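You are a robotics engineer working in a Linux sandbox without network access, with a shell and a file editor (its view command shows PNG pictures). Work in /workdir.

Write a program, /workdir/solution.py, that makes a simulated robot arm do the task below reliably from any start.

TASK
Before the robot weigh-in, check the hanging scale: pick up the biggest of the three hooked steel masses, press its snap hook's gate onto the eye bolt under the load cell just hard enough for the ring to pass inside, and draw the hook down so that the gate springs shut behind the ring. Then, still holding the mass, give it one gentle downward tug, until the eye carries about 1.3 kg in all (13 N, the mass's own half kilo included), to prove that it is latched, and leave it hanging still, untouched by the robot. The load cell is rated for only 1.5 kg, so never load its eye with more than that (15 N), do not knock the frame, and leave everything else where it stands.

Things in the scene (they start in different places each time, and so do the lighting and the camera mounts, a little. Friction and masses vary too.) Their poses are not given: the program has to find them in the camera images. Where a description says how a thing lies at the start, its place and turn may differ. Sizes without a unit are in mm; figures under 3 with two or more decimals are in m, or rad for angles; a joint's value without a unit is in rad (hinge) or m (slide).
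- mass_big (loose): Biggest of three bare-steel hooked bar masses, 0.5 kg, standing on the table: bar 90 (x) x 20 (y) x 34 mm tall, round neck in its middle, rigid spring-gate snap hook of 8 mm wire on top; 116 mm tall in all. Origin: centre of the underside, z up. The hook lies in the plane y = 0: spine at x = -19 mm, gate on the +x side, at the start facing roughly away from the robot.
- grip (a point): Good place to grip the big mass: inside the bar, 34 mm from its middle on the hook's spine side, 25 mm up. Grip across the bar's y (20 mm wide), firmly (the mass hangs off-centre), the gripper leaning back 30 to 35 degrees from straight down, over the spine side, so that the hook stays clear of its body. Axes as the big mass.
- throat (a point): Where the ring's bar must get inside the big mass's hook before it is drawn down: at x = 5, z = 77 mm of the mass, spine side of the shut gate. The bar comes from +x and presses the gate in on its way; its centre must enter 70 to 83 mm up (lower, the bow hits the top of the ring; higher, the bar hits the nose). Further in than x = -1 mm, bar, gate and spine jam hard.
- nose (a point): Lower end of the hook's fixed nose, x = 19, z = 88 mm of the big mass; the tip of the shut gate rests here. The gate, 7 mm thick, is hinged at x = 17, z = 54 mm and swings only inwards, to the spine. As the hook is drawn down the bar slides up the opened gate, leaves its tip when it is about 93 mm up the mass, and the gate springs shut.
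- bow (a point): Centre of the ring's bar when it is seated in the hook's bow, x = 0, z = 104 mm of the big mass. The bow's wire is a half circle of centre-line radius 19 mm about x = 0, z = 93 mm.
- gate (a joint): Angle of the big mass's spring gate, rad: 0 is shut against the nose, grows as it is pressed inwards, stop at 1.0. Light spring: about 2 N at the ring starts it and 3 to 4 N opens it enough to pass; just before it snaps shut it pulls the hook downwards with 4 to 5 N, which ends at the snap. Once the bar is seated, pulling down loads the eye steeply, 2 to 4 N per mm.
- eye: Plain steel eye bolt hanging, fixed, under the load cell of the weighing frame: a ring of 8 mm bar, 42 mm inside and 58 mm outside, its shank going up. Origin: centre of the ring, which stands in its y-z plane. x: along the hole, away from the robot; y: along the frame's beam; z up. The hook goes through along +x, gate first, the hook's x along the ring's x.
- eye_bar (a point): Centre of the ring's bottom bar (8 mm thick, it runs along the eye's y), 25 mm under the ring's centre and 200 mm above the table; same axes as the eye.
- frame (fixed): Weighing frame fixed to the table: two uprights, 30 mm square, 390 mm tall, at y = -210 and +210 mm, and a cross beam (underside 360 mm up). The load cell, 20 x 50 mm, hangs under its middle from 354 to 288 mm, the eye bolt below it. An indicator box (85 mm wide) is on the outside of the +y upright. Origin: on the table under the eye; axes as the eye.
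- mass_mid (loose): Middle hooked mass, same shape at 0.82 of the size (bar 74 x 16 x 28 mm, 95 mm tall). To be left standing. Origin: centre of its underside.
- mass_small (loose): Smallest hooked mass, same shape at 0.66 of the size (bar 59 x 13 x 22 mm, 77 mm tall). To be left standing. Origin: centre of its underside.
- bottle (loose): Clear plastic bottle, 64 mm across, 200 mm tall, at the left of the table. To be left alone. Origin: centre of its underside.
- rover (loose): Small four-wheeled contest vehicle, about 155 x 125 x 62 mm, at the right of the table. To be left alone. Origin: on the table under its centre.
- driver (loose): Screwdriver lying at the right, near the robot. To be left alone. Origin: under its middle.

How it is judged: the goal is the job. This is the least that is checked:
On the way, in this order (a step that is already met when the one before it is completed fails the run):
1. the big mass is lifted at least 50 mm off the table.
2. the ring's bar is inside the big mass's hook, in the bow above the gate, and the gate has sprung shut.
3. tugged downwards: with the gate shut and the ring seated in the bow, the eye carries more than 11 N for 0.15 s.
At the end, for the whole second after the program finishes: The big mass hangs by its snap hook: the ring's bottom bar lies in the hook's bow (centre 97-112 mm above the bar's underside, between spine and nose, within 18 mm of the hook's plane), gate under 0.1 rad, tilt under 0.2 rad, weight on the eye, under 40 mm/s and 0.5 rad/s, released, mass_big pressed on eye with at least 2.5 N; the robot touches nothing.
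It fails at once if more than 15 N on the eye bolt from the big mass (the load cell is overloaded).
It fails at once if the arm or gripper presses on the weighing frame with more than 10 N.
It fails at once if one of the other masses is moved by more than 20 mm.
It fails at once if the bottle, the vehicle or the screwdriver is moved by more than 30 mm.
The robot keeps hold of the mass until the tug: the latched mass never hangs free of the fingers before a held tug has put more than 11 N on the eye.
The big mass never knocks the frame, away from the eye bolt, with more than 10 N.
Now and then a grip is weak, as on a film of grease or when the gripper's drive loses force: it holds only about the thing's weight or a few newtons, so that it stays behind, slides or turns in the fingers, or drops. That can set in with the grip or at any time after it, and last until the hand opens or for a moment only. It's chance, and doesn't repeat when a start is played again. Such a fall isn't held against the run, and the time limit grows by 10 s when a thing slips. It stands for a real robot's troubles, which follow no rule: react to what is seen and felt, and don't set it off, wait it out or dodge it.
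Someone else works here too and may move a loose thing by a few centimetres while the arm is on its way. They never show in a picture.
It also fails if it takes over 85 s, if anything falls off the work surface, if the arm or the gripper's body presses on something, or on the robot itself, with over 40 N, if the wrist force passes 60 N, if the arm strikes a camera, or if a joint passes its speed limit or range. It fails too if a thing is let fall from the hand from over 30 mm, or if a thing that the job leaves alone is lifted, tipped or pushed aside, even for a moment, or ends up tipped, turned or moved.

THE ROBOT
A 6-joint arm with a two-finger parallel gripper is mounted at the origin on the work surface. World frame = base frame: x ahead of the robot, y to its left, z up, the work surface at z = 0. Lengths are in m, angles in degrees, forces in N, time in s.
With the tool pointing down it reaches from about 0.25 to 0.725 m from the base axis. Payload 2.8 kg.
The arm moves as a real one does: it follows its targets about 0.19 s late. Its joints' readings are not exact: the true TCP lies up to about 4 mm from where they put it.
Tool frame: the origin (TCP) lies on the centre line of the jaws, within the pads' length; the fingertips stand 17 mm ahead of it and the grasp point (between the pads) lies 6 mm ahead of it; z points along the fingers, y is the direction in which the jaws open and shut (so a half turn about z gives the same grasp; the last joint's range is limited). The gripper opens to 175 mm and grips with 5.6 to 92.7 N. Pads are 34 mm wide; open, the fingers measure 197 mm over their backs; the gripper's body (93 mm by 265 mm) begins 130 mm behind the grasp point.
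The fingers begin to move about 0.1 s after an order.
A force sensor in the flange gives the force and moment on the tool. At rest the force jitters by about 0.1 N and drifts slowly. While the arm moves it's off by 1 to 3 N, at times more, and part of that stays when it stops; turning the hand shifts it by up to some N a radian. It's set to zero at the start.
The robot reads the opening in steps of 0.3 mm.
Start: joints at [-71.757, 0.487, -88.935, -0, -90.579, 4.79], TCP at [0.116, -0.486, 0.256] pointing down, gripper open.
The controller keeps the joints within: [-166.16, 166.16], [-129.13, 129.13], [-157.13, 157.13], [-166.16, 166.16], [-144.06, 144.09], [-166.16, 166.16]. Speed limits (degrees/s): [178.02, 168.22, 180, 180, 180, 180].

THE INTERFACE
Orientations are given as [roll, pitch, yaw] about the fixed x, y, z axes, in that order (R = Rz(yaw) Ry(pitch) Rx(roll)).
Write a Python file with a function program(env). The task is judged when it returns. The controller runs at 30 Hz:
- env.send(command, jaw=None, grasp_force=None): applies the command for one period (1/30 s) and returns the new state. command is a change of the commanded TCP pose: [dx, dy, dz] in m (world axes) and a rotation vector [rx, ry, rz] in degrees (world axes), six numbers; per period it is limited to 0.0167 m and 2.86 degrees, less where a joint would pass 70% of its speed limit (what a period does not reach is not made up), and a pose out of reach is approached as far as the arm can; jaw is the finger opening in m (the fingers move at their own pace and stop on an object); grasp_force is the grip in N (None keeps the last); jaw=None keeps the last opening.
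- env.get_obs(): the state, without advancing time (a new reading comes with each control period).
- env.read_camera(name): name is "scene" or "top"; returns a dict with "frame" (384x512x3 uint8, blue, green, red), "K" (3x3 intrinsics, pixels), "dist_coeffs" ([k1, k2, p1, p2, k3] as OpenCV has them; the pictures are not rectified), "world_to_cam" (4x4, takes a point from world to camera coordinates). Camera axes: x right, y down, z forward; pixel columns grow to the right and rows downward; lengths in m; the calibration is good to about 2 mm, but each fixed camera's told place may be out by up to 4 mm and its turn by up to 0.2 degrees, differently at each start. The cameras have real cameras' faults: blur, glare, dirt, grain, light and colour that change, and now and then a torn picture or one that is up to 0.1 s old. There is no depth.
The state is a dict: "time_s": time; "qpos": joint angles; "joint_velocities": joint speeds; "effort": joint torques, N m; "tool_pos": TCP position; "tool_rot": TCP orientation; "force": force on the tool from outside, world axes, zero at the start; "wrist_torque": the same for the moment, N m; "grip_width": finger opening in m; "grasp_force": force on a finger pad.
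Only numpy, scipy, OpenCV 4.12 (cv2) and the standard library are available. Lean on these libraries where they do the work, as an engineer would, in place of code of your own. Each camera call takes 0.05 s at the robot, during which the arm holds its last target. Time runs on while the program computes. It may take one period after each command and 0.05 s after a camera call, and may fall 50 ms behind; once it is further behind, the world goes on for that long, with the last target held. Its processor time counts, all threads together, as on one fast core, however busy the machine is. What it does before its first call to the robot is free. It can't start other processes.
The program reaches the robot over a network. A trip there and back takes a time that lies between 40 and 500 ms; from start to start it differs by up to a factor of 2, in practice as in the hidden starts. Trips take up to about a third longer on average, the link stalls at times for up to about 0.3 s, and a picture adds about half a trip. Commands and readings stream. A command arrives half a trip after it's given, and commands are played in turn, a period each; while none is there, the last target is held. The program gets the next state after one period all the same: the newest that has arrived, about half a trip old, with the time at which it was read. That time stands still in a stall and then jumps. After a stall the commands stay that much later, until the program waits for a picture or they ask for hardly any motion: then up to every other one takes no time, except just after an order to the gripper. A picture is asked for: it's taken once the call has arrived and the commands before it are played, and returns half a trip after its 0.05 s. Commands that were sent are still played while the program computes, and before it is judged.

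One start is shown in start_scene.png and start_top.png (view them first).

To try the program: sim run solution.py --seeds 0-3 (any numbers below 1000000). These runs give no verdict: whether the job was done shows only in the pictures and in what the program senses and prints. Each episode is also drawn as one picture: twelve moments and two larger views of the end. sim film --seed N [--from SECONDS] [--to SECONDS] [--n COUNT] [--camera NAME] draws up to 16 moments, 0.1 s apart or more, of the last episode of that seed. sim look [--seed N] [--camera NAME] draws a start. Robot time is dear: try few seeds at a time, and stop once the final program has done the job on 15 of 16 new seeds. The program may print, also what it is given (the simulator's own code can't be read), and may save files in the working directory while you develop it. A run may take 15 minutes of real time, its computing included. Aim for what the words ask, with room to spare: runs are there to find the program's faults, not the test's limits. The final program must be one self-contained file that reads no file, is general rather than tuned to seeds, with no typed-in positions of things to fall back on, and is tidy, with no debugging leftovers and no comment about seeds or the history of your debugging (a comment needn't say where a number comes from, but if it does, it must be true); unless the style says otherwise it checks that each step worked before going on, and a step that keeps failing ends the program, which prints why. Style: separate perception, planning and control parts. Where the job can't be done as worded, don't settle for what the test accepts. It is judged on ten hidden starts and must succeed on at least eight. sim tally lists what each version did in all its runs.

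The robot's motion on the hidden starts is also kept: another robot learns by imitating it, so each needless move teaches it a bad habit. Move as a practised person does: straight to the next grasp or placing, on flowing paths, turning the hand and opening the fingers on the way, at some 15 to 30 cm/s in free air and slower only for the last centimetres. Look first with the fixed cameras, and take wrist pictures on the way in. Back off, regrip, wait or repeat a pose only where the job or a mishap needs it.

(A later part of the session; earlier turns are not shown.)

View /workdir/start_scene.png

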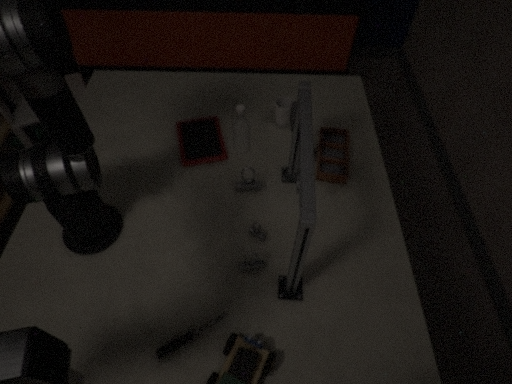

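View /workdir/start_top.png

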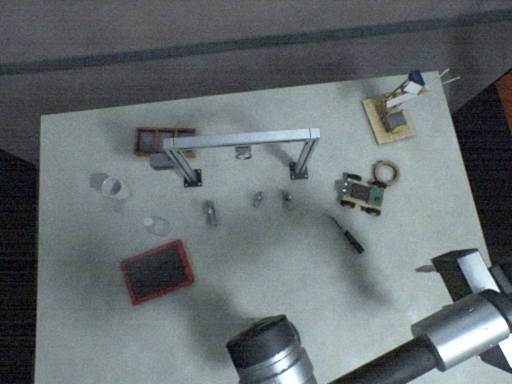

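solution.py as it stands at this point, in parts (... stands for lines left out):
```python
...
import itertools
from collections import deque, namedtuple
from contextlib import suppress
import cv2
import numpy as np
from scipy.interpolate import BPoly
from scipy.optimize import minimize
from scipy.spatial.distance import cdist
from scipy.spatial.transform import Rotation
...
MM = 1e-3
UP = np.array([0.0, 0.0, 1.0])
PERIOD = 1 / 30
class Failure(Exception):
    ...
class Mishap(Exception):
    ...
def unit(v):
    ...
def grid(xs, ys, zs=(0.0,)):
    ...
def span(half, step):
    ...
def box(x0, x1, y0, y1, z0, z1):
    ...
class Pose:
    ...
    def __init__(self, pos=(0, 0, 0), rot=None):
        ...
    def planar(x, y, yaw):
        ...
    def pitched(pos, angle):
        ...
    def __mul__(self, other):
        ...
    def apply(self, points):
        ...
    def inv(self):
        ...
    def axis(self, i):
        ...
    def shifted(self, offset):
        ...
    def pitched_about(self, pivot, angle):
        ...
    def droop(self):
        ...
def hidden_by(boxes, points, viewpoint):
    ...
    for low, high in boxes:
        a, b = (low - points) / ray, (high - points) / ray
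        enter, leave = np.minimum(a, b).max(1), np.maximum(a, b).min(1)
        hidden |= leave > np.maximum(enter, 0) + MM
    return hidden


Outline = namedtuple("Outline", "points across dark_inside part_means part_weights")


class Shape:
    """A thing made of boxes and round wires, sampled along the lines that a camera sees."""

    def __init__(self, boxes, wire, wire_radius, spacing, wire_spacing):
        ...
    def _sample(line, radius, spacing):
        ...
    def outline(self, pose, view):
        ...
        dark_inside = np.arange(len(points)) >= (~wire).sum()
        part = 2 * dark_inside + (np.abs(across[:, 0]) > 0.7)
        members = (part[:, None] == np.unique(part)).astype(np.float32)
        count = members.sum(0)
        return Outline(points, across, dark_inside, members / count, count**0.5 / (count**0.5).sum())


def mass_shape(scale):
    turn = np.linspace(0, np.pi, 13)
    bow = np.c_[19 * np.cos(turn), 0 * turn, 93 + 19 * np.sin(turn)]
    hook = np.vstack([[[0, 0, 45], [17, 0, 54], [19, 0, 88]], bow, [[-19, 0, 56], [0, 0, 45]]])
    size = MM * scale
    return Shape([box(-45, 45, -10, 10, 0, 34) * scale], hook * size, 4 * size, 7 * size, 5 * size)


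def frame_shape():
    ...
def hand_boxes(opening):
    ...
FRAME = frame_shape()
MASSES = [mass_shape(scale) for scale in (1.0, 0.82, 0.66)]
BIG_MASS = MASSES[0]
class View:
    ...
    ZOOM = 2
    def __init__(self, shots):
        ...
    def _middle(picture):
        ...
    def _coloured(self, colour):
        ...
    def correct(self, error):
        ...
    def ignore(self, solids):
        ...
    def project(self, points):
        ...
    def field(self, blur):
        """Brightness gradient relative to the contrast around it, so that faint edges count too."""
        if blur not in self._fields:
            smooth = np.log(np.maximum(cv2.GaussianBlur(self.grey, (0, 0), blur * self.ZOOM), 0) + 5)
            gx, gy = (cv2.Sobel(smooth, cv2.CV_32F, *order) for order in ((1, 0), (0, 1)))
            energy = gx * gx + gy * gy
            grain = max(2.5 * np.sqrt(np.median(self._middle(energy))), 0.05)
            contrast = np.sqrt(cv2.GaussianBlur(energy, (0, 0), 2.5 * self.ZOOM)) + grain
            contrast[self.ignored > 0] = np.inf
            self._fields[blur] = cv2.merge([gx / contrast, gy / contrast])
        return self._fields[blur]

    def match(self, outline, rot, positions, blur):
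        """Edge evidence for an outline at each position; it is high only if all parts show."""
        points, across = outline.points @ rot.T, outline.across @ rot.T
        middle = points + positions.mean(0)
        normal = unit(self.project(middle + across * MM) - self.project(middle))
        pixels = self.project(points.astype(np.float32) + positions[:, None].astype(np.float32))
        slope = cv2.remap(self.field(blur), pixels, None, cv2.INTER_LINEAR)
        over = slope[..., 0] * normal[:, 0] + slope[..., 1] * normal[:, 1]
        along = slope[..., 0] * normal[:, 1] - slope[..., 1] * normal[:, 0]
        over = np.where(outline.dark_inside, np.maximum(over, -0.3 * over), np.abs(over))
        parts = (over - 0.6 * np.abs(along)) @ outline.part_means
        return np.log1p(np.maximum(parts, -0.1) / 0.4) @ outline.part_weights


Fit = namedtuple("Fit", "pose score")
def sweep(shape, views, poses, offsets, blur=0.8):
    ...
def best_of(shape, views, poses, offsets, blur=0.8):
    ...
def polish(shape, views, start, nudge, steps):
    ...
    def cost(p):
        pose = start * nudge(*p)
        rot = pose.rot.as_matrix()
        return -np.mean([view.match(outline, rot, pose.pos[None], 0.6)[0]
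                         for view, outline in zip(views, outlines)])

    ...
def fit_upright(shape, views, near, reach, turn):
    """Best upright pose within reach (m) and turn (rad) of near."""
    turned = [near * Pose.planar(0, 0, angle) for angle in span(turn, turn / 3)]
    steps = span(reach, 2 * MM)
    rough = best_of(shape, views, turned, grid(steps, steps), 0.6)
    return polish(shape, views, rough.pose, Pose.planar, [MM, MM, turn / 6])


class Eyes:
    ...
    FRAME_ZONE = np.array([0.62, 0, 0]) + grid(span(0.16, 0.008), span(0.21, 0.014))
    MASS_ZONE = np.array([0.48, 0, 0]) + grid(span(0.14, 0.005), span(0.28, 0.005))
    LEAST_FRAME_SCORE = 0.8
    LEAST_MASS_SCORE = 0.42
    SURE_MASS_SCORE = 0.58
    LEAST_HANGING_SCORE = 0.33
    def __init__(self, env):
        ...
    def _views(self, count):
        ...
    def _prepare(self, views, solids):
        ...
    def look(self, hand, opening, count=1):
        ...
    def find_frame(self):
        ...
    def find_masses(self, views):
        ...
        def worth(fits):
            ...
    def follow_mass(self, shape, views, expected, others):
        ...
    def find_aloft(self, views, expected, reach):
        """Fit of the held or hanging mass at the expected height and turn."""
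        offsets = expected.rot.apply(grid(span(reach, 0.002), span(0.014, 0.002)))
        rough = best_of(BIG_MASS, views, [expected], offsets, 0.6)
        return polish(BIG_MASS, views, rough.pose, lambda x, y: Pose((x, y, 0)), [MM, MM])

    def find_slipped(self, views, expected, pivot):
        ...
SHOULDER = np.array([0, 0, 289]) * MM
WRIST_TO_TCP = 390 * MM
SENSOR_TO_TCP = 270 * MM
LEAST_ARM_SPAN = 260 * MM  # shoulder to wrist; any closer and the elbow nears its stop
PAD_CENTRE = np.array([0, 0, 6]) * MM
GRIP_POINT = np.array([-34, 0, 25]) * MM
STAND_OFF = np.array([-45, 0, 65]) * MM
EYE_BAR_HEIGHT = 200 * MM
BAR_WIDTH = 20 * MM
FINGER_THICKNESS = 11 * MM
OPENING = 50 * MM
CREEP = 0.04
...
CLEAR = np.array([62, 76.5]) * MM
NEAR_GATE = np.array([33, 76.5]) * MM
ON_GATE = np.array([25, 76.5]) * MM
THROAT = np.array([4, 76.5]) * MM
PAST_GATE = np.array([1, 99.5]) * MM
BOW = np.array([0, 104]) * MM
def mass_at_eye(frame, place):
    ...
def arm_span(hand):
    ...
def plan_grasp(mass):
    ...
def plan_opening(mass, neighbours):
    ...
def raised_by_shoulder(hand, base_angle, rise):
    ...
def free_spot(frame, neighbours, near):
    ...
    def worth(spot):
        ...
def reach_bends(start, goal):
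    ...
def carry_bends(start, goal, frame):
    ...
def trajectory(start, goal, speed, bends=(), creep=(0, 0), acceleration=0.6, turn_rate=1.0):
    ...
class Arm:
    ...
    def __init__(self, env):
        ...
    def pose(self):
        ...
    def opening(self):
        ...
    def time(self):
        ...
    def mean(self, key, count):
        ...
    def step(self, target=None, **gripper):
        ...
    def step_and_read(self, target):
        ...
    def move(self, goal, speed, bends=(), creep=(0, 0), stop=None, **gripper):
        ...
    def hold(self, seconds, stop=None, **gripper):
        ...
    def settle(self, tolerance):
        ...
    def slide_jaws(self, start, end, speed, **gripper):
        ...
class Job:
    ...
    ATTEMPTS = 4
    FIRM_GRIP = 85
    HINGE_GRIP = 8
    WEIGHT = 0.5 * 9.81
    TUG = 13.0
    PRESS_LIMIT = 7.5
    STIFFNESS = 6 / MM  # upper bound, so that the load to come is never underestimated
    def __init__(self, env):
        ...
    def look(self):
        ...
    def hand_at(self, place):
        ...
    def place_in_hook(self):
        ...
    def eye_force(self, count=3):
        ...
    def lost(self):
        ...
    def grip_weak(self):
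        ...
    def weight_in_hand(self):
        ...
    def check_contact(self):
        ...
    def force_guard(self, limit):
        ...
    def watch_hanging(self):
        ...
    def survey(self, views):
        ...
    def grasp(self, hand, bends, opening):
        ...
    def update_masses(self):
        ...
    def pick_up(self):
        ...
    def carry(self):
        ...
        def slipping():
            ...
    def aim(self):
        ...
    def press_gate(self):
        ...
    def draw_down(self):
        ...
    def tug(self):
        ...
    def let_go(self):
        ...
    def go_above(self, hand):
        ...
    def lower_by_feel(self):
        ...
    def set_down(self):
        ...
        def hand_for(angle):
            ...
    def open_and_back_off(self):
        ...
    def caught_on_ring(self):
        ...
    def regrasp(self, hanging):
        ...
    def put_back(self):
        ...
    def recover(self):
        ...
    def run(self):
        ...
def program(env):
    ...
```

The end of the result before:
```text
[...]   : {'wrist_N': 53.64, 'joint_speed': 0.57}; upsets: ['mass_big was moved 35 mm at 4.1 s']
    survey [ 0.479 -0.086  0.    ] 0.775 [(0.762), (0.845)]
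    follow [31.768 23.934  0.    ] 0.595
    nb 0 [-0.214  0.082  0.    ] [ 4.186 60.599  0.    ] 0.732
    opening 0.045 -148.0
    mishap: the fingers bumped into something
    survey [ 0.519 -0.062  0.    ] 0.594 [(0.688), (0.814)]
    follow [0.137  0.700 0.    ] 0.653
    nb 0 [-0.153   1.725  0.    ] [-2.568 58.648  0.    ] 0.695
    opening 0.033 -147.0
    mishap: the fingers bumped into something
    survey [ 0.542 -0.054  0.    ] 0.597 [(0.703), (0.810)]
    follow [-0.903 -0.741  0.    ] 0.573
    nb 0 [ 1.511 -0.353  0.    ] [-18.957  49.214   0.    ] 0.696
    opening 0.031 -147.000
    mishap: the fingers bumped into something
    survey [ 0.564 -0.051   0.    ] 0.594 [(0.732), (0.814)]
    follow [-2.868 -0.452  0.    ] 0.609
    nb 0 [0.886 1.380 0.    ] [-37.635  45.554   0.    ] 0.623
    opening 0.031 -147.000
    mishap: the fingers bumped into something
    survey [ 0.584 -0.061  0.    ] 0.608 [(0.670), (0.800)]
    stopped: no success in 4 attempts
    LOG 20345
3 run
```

```bash
cd /workdir; cat > rp.py <<'E'
import pickle,numpy as np,cv2,sys
from solution import *
np.set_printoptions(suppress=True,precision=1,linewidth=200)
class Replay:
    def __init__(s,key):
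        s.log,s.pics=pickle.load(open(f'data/run_{key}.pkl','rb'));s.i=0
    def read_camera(s,n):
        p=s.pics[s.i];s.i+=1;assert p[1]==n;return p[2]
    def state(s): return s.log[s.pics[s.i][0]-1]
    def hand(s):
        t=s.state();return Pose(t['tool_pos'],Rotation.from_euler('xyz',t['tool_rot'],degrees=True)),t['grip_width']
def draw(v,items,c,half=70,z=3):
    u=v.project(np.array([c]))[0].astype(int)
    cr=cv2.getRectSubPix(v.grey,(2*half+1,2*half+1),(float(u[0]),float(u[1])))
    cr=np.clip(cr/np.percentile(cr,99.5)*255,0,255).astype(np.uint8)
    cr=cv2.cvtColor(cv2.resize(cr,None,fx=z,fy=z,interpolation=cv2.INTER_CUBIC),cv2.COLOR_GRAY2BGR)
    for (s,p),col in zip(items,[(0,0,255),(0,255,0),(255,0,0),(0,255,255)]):
        for q in v.project(p.apply(s.outline(p,v)[0])):
            q=(q-u+half+.5)*z-.5
            cv2.circle(cr,(int(round(q[0])),int(round(q[1]))),1,col,-1)
    return cr
if __name__=='__main__':
    r=Replay(sys.argv[1]);e=Eyes(r);v=e.find_frame();f=e.find_masses(v);print(e.errors);o=[]
    m=f[0].pose;nb=[x.pose for x in f[1:]];c=m.pos+[0,0,.04]
    o.append(np.hstack([draw(w,it,c) for w in v for it in ([],list(zip(MASSES,[m]+nb)))]))
    for k in range(3):
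        h,op=r.hand();v=e.look(h,op);m=e.follow_mass(BIG_MASS,v,m,nb).pose;print(m.pos*1e3,np.degrees(m.rot.as_rotvec()))
        H=Shape(hand_boxes(op),np.array([[0,0,-.2],[0,0,-.19]]),.001,.01,.01)
        o.append(np.hstack([draw(w,it,c) for w in v for it in ([],list(zip(MASSES+[H],[m]+nb+[h])))]))
    cv2.imwrite('pics/a.png',np.vstack(o))
E
python3 rp.py 20345; python3 plot.py 20345 4 16
```

View /workdir/pics/a.png

View /workdir/pics/p.png

```text
[array([ 0., -0.,  0.]), array([-0.,  0.,  0.])]
[511.5 -62.7   0. ] [ 0.   0.  -9.7]
[519.6 -62.2   0. ] [  0.    0.  -10.4]
[519.8 -61.7   0. ] [ 0.   0.  -9.1]
```

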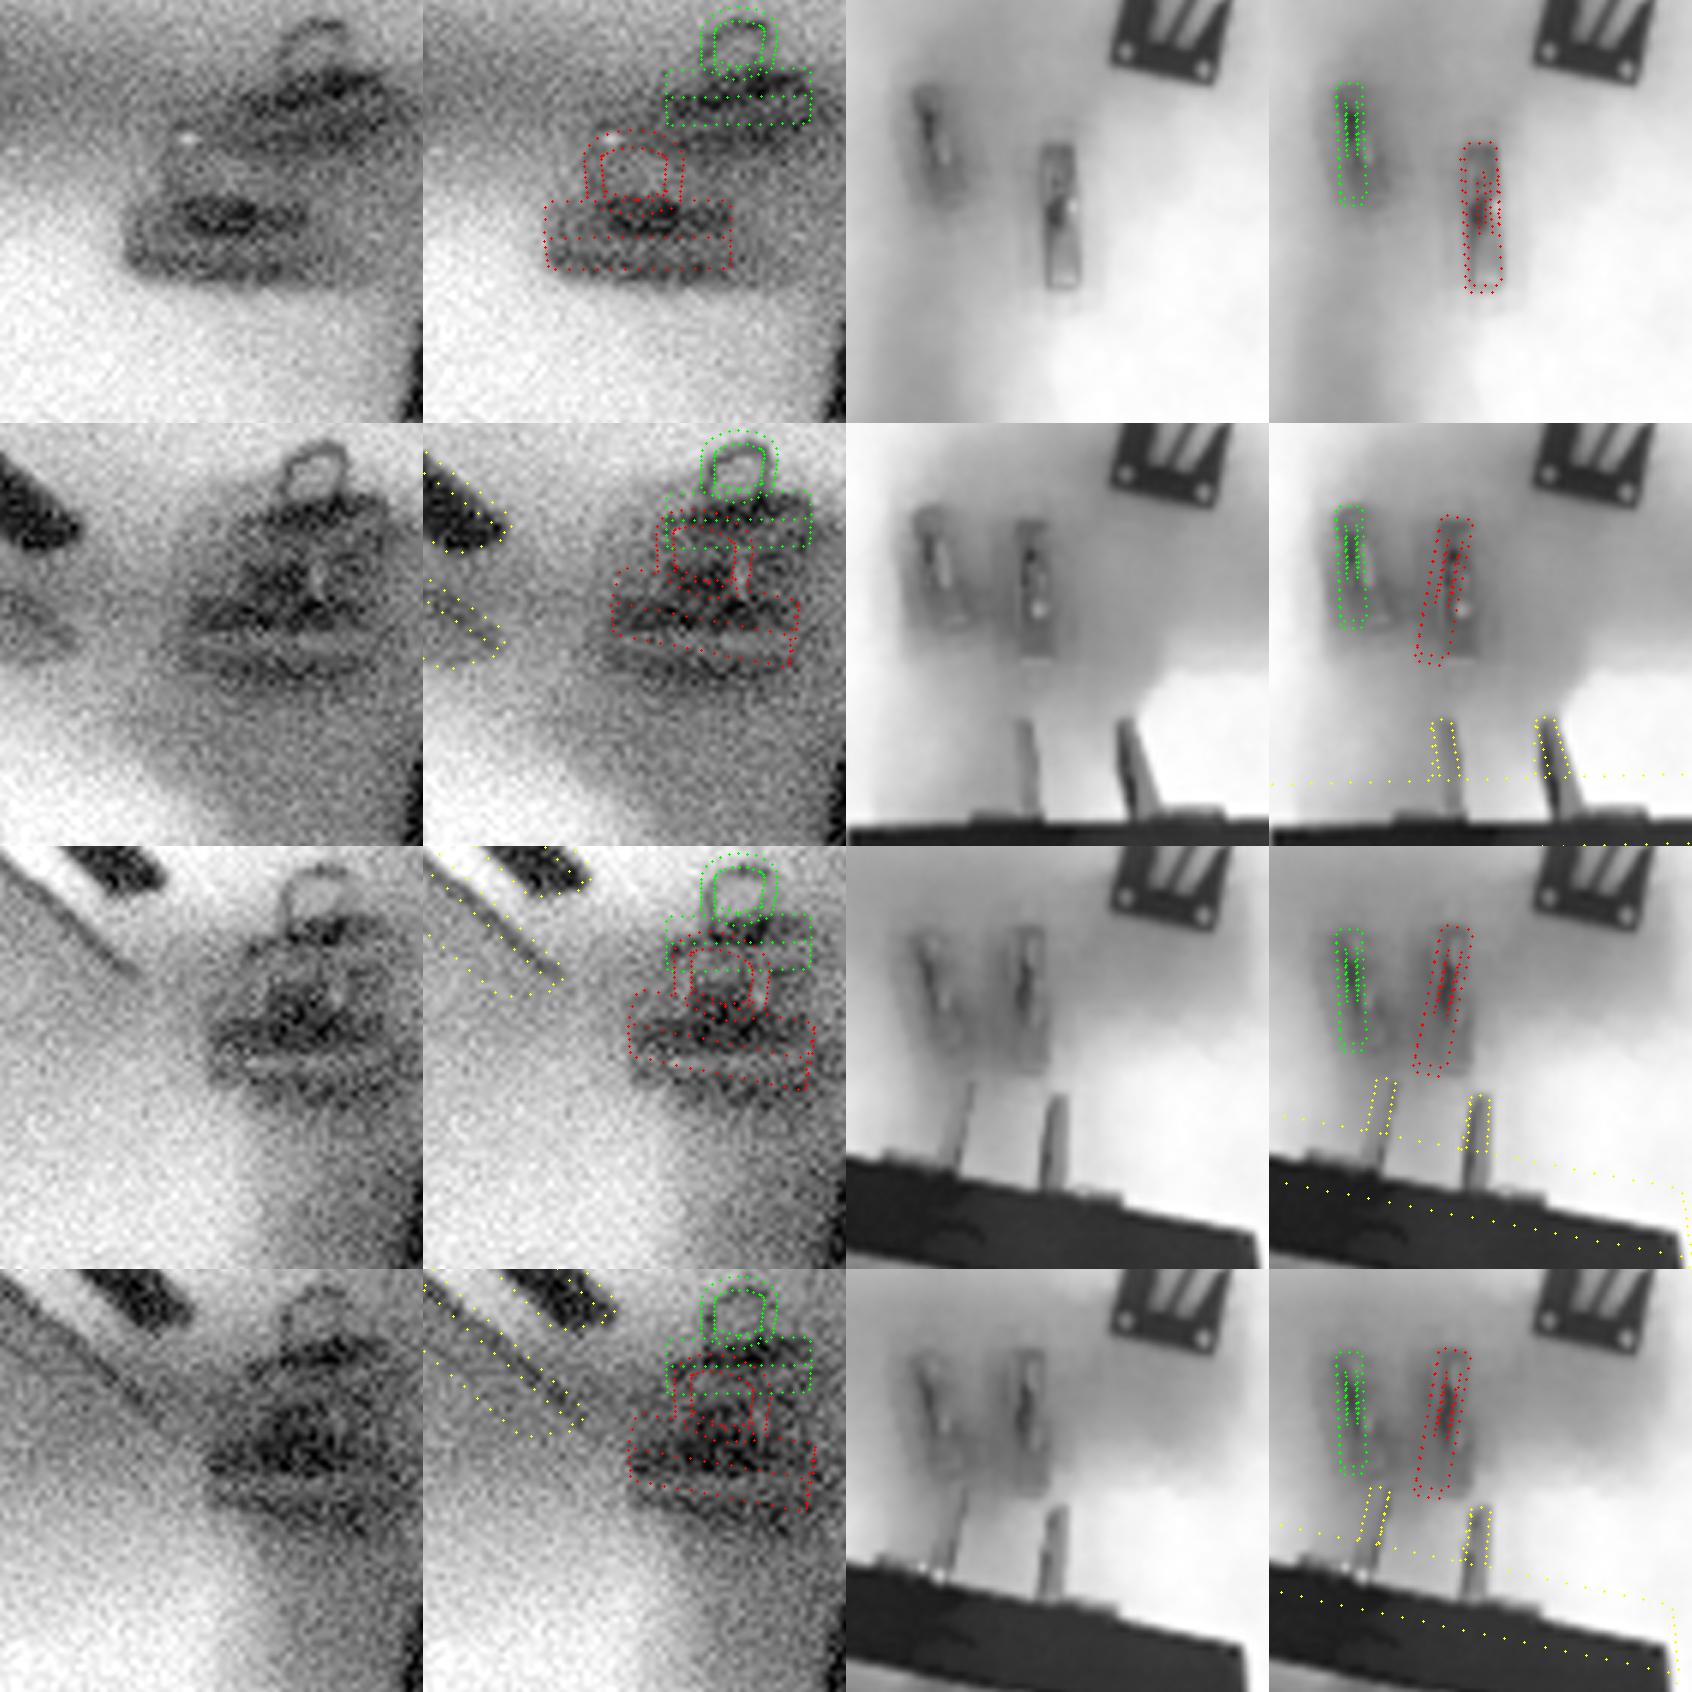

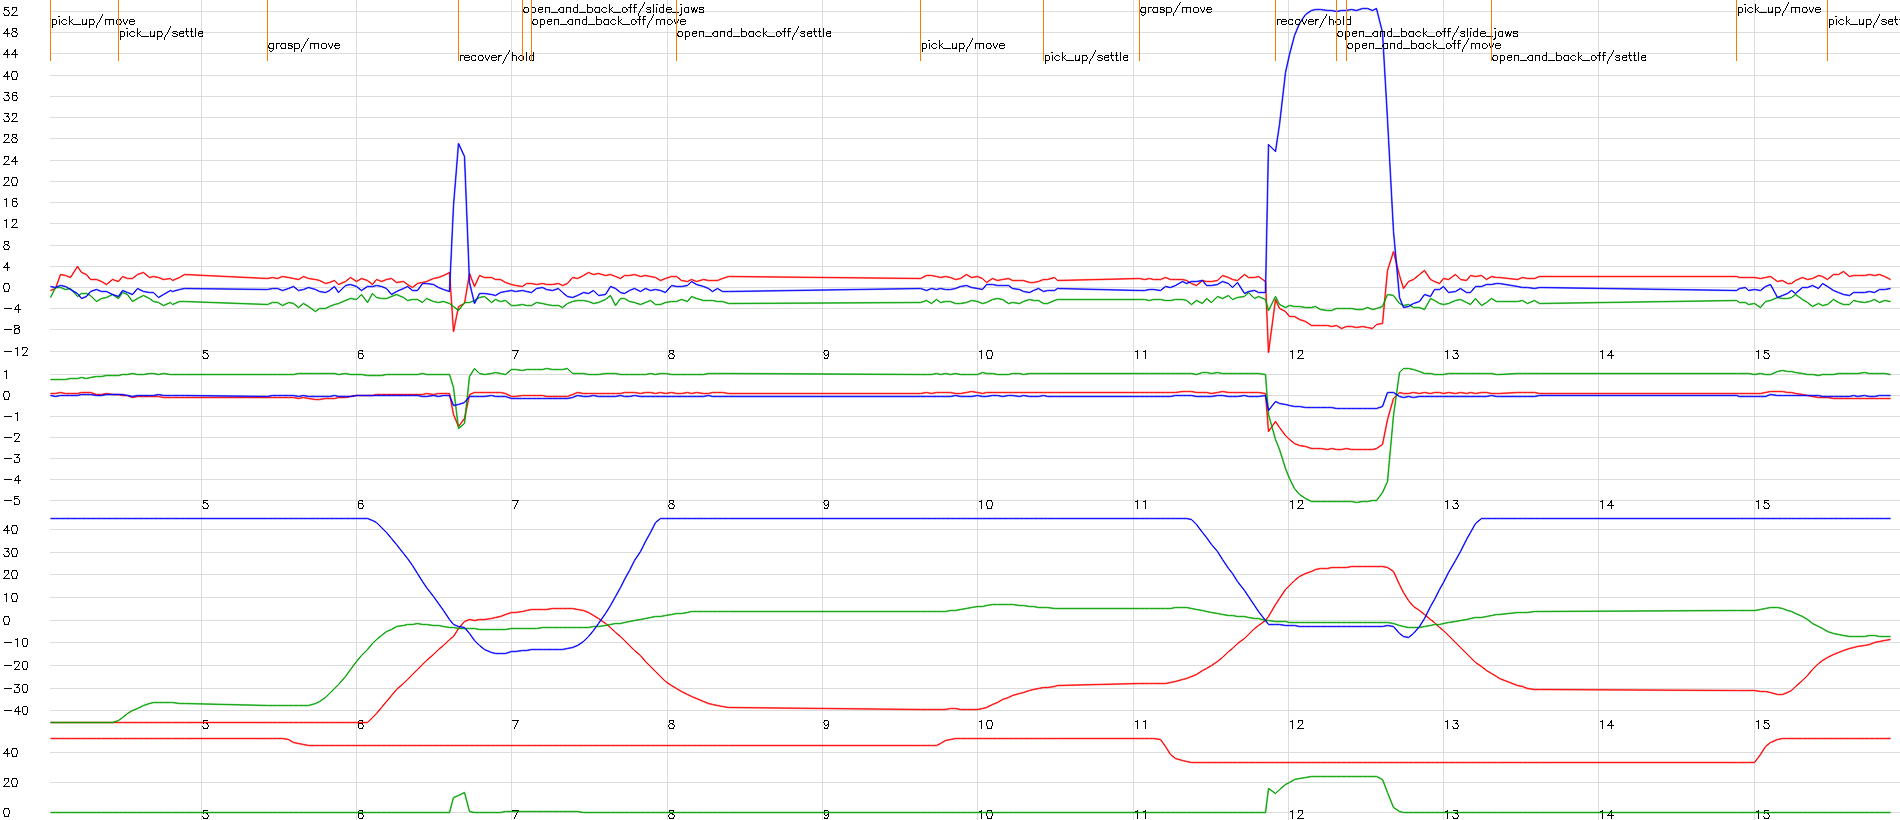

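```bash
cd /workdir; python3 - <<'E'
s=open('solution.py').read()
def rep(a,b,n=1):
    global s
    assert s.count(a)==n,(a,s.count(a))
    s=s.replace(a,b)
def between(a,b,new):
    global s
    i=s.index(a);j=s.index(b,i) if b else len(s);s=s[:i]+new+s[j:]
rep("MM = 1e-3\n","MM = 1e-3\nimport os;P=dict(dog=2.,dw=1.,run=4,gr=2.5,gm=.05,cs=2.5,al=.6,neg=.3,cc=.4,fb=.6,wp=.5);P.update(eval(os.environ.get('P','{}'))) #DBG\n")
between("Outline = named","def mass_shape",'''Outline = namedtuple("Outline", "points across run_means dark_inside part_means part_weights")


def averaging_matrix(labels):
    """The matrix that turns a row of values into the mean for each label."""
    members = (labels[:, None] == np.unique(labels)).astype(np.float32)
    return members / members.sum(0)


class Shape:
    """A thing made of boxes and a round wire, sampled along the lines that a camera sees."""

    RUN = P['run']  # samples in a row whose edge is taken to face the same way

    def __init__(self, boxes, wire, wire_radius, spacing, wire_spacing):
        self.boxes = boxes
        lines = [self._sample(wire, wire_radius, wire_spacing)]
        for corners, along in itertools.product(boxes, range(3)):
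            across = [i for i in range(3) if i != along]
            for sides in itertools.product((0, 1), repeat=2):
                ends = corners.copy()
                ends[:, across] = corners[sides, across]
                lines.append(self._sample(ends, 0.0, spacing))
        runs = [run for line in lines for run in np.array_split(line, max(1, round(len(line) / self.RUN)))]
        self.runs = np.repeat(np.arange(len(runs)), [len(run) for run in runs])
        rows = np.vstack(runs)
        self.points, self.tangents, self.radii = rows[:, :3], rows[:, 3:6], rows[:, 6]

    @staticmethod
    def _sample(line, radius, spacing):
        steps = np.diff(line, axis=0)
        arc = np.r_[0, np.cumsum(np.linalg.norm(steps, axis=1))]
        count = max(1, round(arc[-1] / spacing))
        along = (np.arange(count) + 0.5) * arc[-1] / count
        i = np.searchsorted(arc, along) - 1
        tangents = unit(steps[i])
        return np.c_[line[i] + tangents * (along - arc[i])[:, None], tangents, np.full(count, radius)]

    def outline(self, pose, view):
        """The visible edges in the thing's own axes, in short runs, grouped by kind and direction."""
        viewpoint = pose.inv().apply(view.centre)
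        across = np.cross(self.tangents, unit(viewpoint - self.points))
        seen = (np.linalg.norm(across, axis=1) > 0.35) & ~hidden_by(self.boxes, self.points, viewpoint)
        points, across, radii, runs = self.points[seen], unit(across[seen]), self.radii[seen], self.runs[seen]
        wire = radii > 0
        flank = across[wire] * radii[wire, None]
        points = np.vstack([points[~wire], points[wire] + flank, points[wire] - flank])
        across = np.vstack([across[~wire], across[wire], -across[wire]])
        run_means = averaging_matrix(np.r_[3 * runs[~wire], 3 * runs[wire] + 1, 3 * runs[wire] + 2])
        dark_inside = (np.arange(len(points)) >= (~wire).sum()) @ run_means > 0.5
        parts = 2 * dark_inside + (np.abs(across[:, 0]) @ run_means > 0.7)
        part_sums = (averaging_matrix(parts) > 0) * (run_means > 0).sum(0)[:, None]
        sizes = part_sums.sum(0)
        return Outline(points, across, run_means, dark_inside, part_sums / sizes, sizes**P['wp'] / (sizes**P['wp']).sum())


''')
rep('''            gx, gy = (cv2''','''            smooth -= P['dw']*cv2.GaussianBlur(smooth, (0, 0), P['dog'] * self.ZOOM)
            gx, gy = (cv2''')
rep("max(2.5 * np.sqrt(np.median(self._middle(energy))), 0.05)","max(P['gr'] * np.sqrt(np.median(self._middle(energy))), P['gm'])")
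rep("(0, 0), 2.5 * self.ZOOM","(0, 0), P['cs'] * self.ZOOM")
between("        over = slope[","\n\nFit = ",'''        over = (slope[..., 0] * normal[:, 0] + slope[..., 1] * normal[:, 1]) @ outline.run_means
        along = (slope[..., 0] * normal[:, 1] - slope[..., 1] * normal[:, 0]) @ outline.run_means
        over = np.where(outline.dark_inside, np.maximum(over, -P['neg'] * over), np.abs(over))
        parts = (over - P['al'] * np.abs(along)) @ outline.part_means
        return np.log1p(np.maximum(parts, -0.1) / P['cc']) @ outline.part_weights
''')
s=s.replace("pose.pos[None], 0.6)","pose.pos[None], P['fb'])").replace("grid(steps, steps), 0.6)","grid(steps, steps), P['fb'])").replace("offsets, 0.6)","offsets, P['fb'])")
open('solution.py','w').write(s)
E
cat > bench.py <<'E'
from rp import *
import glob,os,json
def case(f):
    key=f[-9:-4];r=Replay(key);e=Eyes(r);e.LEAST_FRAME_SCORE=0;v=e.find_frame();fs=e.find_masses(v)
    m=fs[0].pose;nb=[x.pose for x in fs[1:]];h,op=r.hand();w=e.look(h,op);g=e.follow_mass(BIG_MASS,w,m,nb)
    x=lambda f:[f.pose.pos[0]*1e3,f.pose.pos[1]*1e3,f.pose.rot.as_rotvec(degrees=True)[2],f.score]
    return key,[x(f) for f in fs+[g]],(e.errors[0]*2e3).tolist(),(v,w,fs,g)
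if __name__=='__main__':
    out={};ims=[]
    for f in sorted(glob.glob('bench/run_*')):
        k,X,er,(v,w,fs,g)=case(f);out[k]=X+[er[:2]+[0,0]]
        if len(sys.argv)>2:
            print(k,np.array(X)[:,:3].ravel(),(np.array(X)[:,3]*100).round(),np.array(er[:2]))
            ims.append(np.hstack([draw(a,[(BIG_MASS,p)],p.pos+[0,0,.04],39,3) for vv,p in((v,fs[0].pose),(w,g.pose)) for a in vv]))
    json.dump(out,open(f'bench/{sys.argv[1]}.json','w'))
    if ims:
        if len(ims)%2:ims.append(ims[0]*0)
        cv2.imwrite('pics/a.png',np.vstack([np.hstack(ims[i:i+2]) for i in range(0,len(ims),2)]))
E
mkdir -p bench; cp data/run_* bench/; sed -i "s#open(f'data/run_{key}.pkl','rb'));s.i#open(f'bench/run_{key}.pkl' if os.path.exists(f'bench/run_{key}.pkl') and 'bench' in sys.argv[0] else f'data/run_{key}.pkl','rb'));s.i#;1s/$/,os/" rp.py; time OMP_NUM_THREADS=1 python3 bench.py a 1
```

View /workdir/pics/a.png

```text
Traceback (most recent call last):
  File "/workdir/bench.py", line 11, in <module>
    k,X,er,(v,w,fs,g)=case(f);out[k]=X+[er[:2]+[0,0]]
                      ~~~~^^^
  File "/workdir/bench.py", line 7, in case
    return key,[x(f) for f in fs+[g]],(e.errors[0]*2e3).tolist(),(v,w,fs,g)
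                              ~~^~~~
TypeError: can only concatenate tuple (not "list") to tuple

real	0m2.016s
user	0m1.886s
sys	0m0.116s
```

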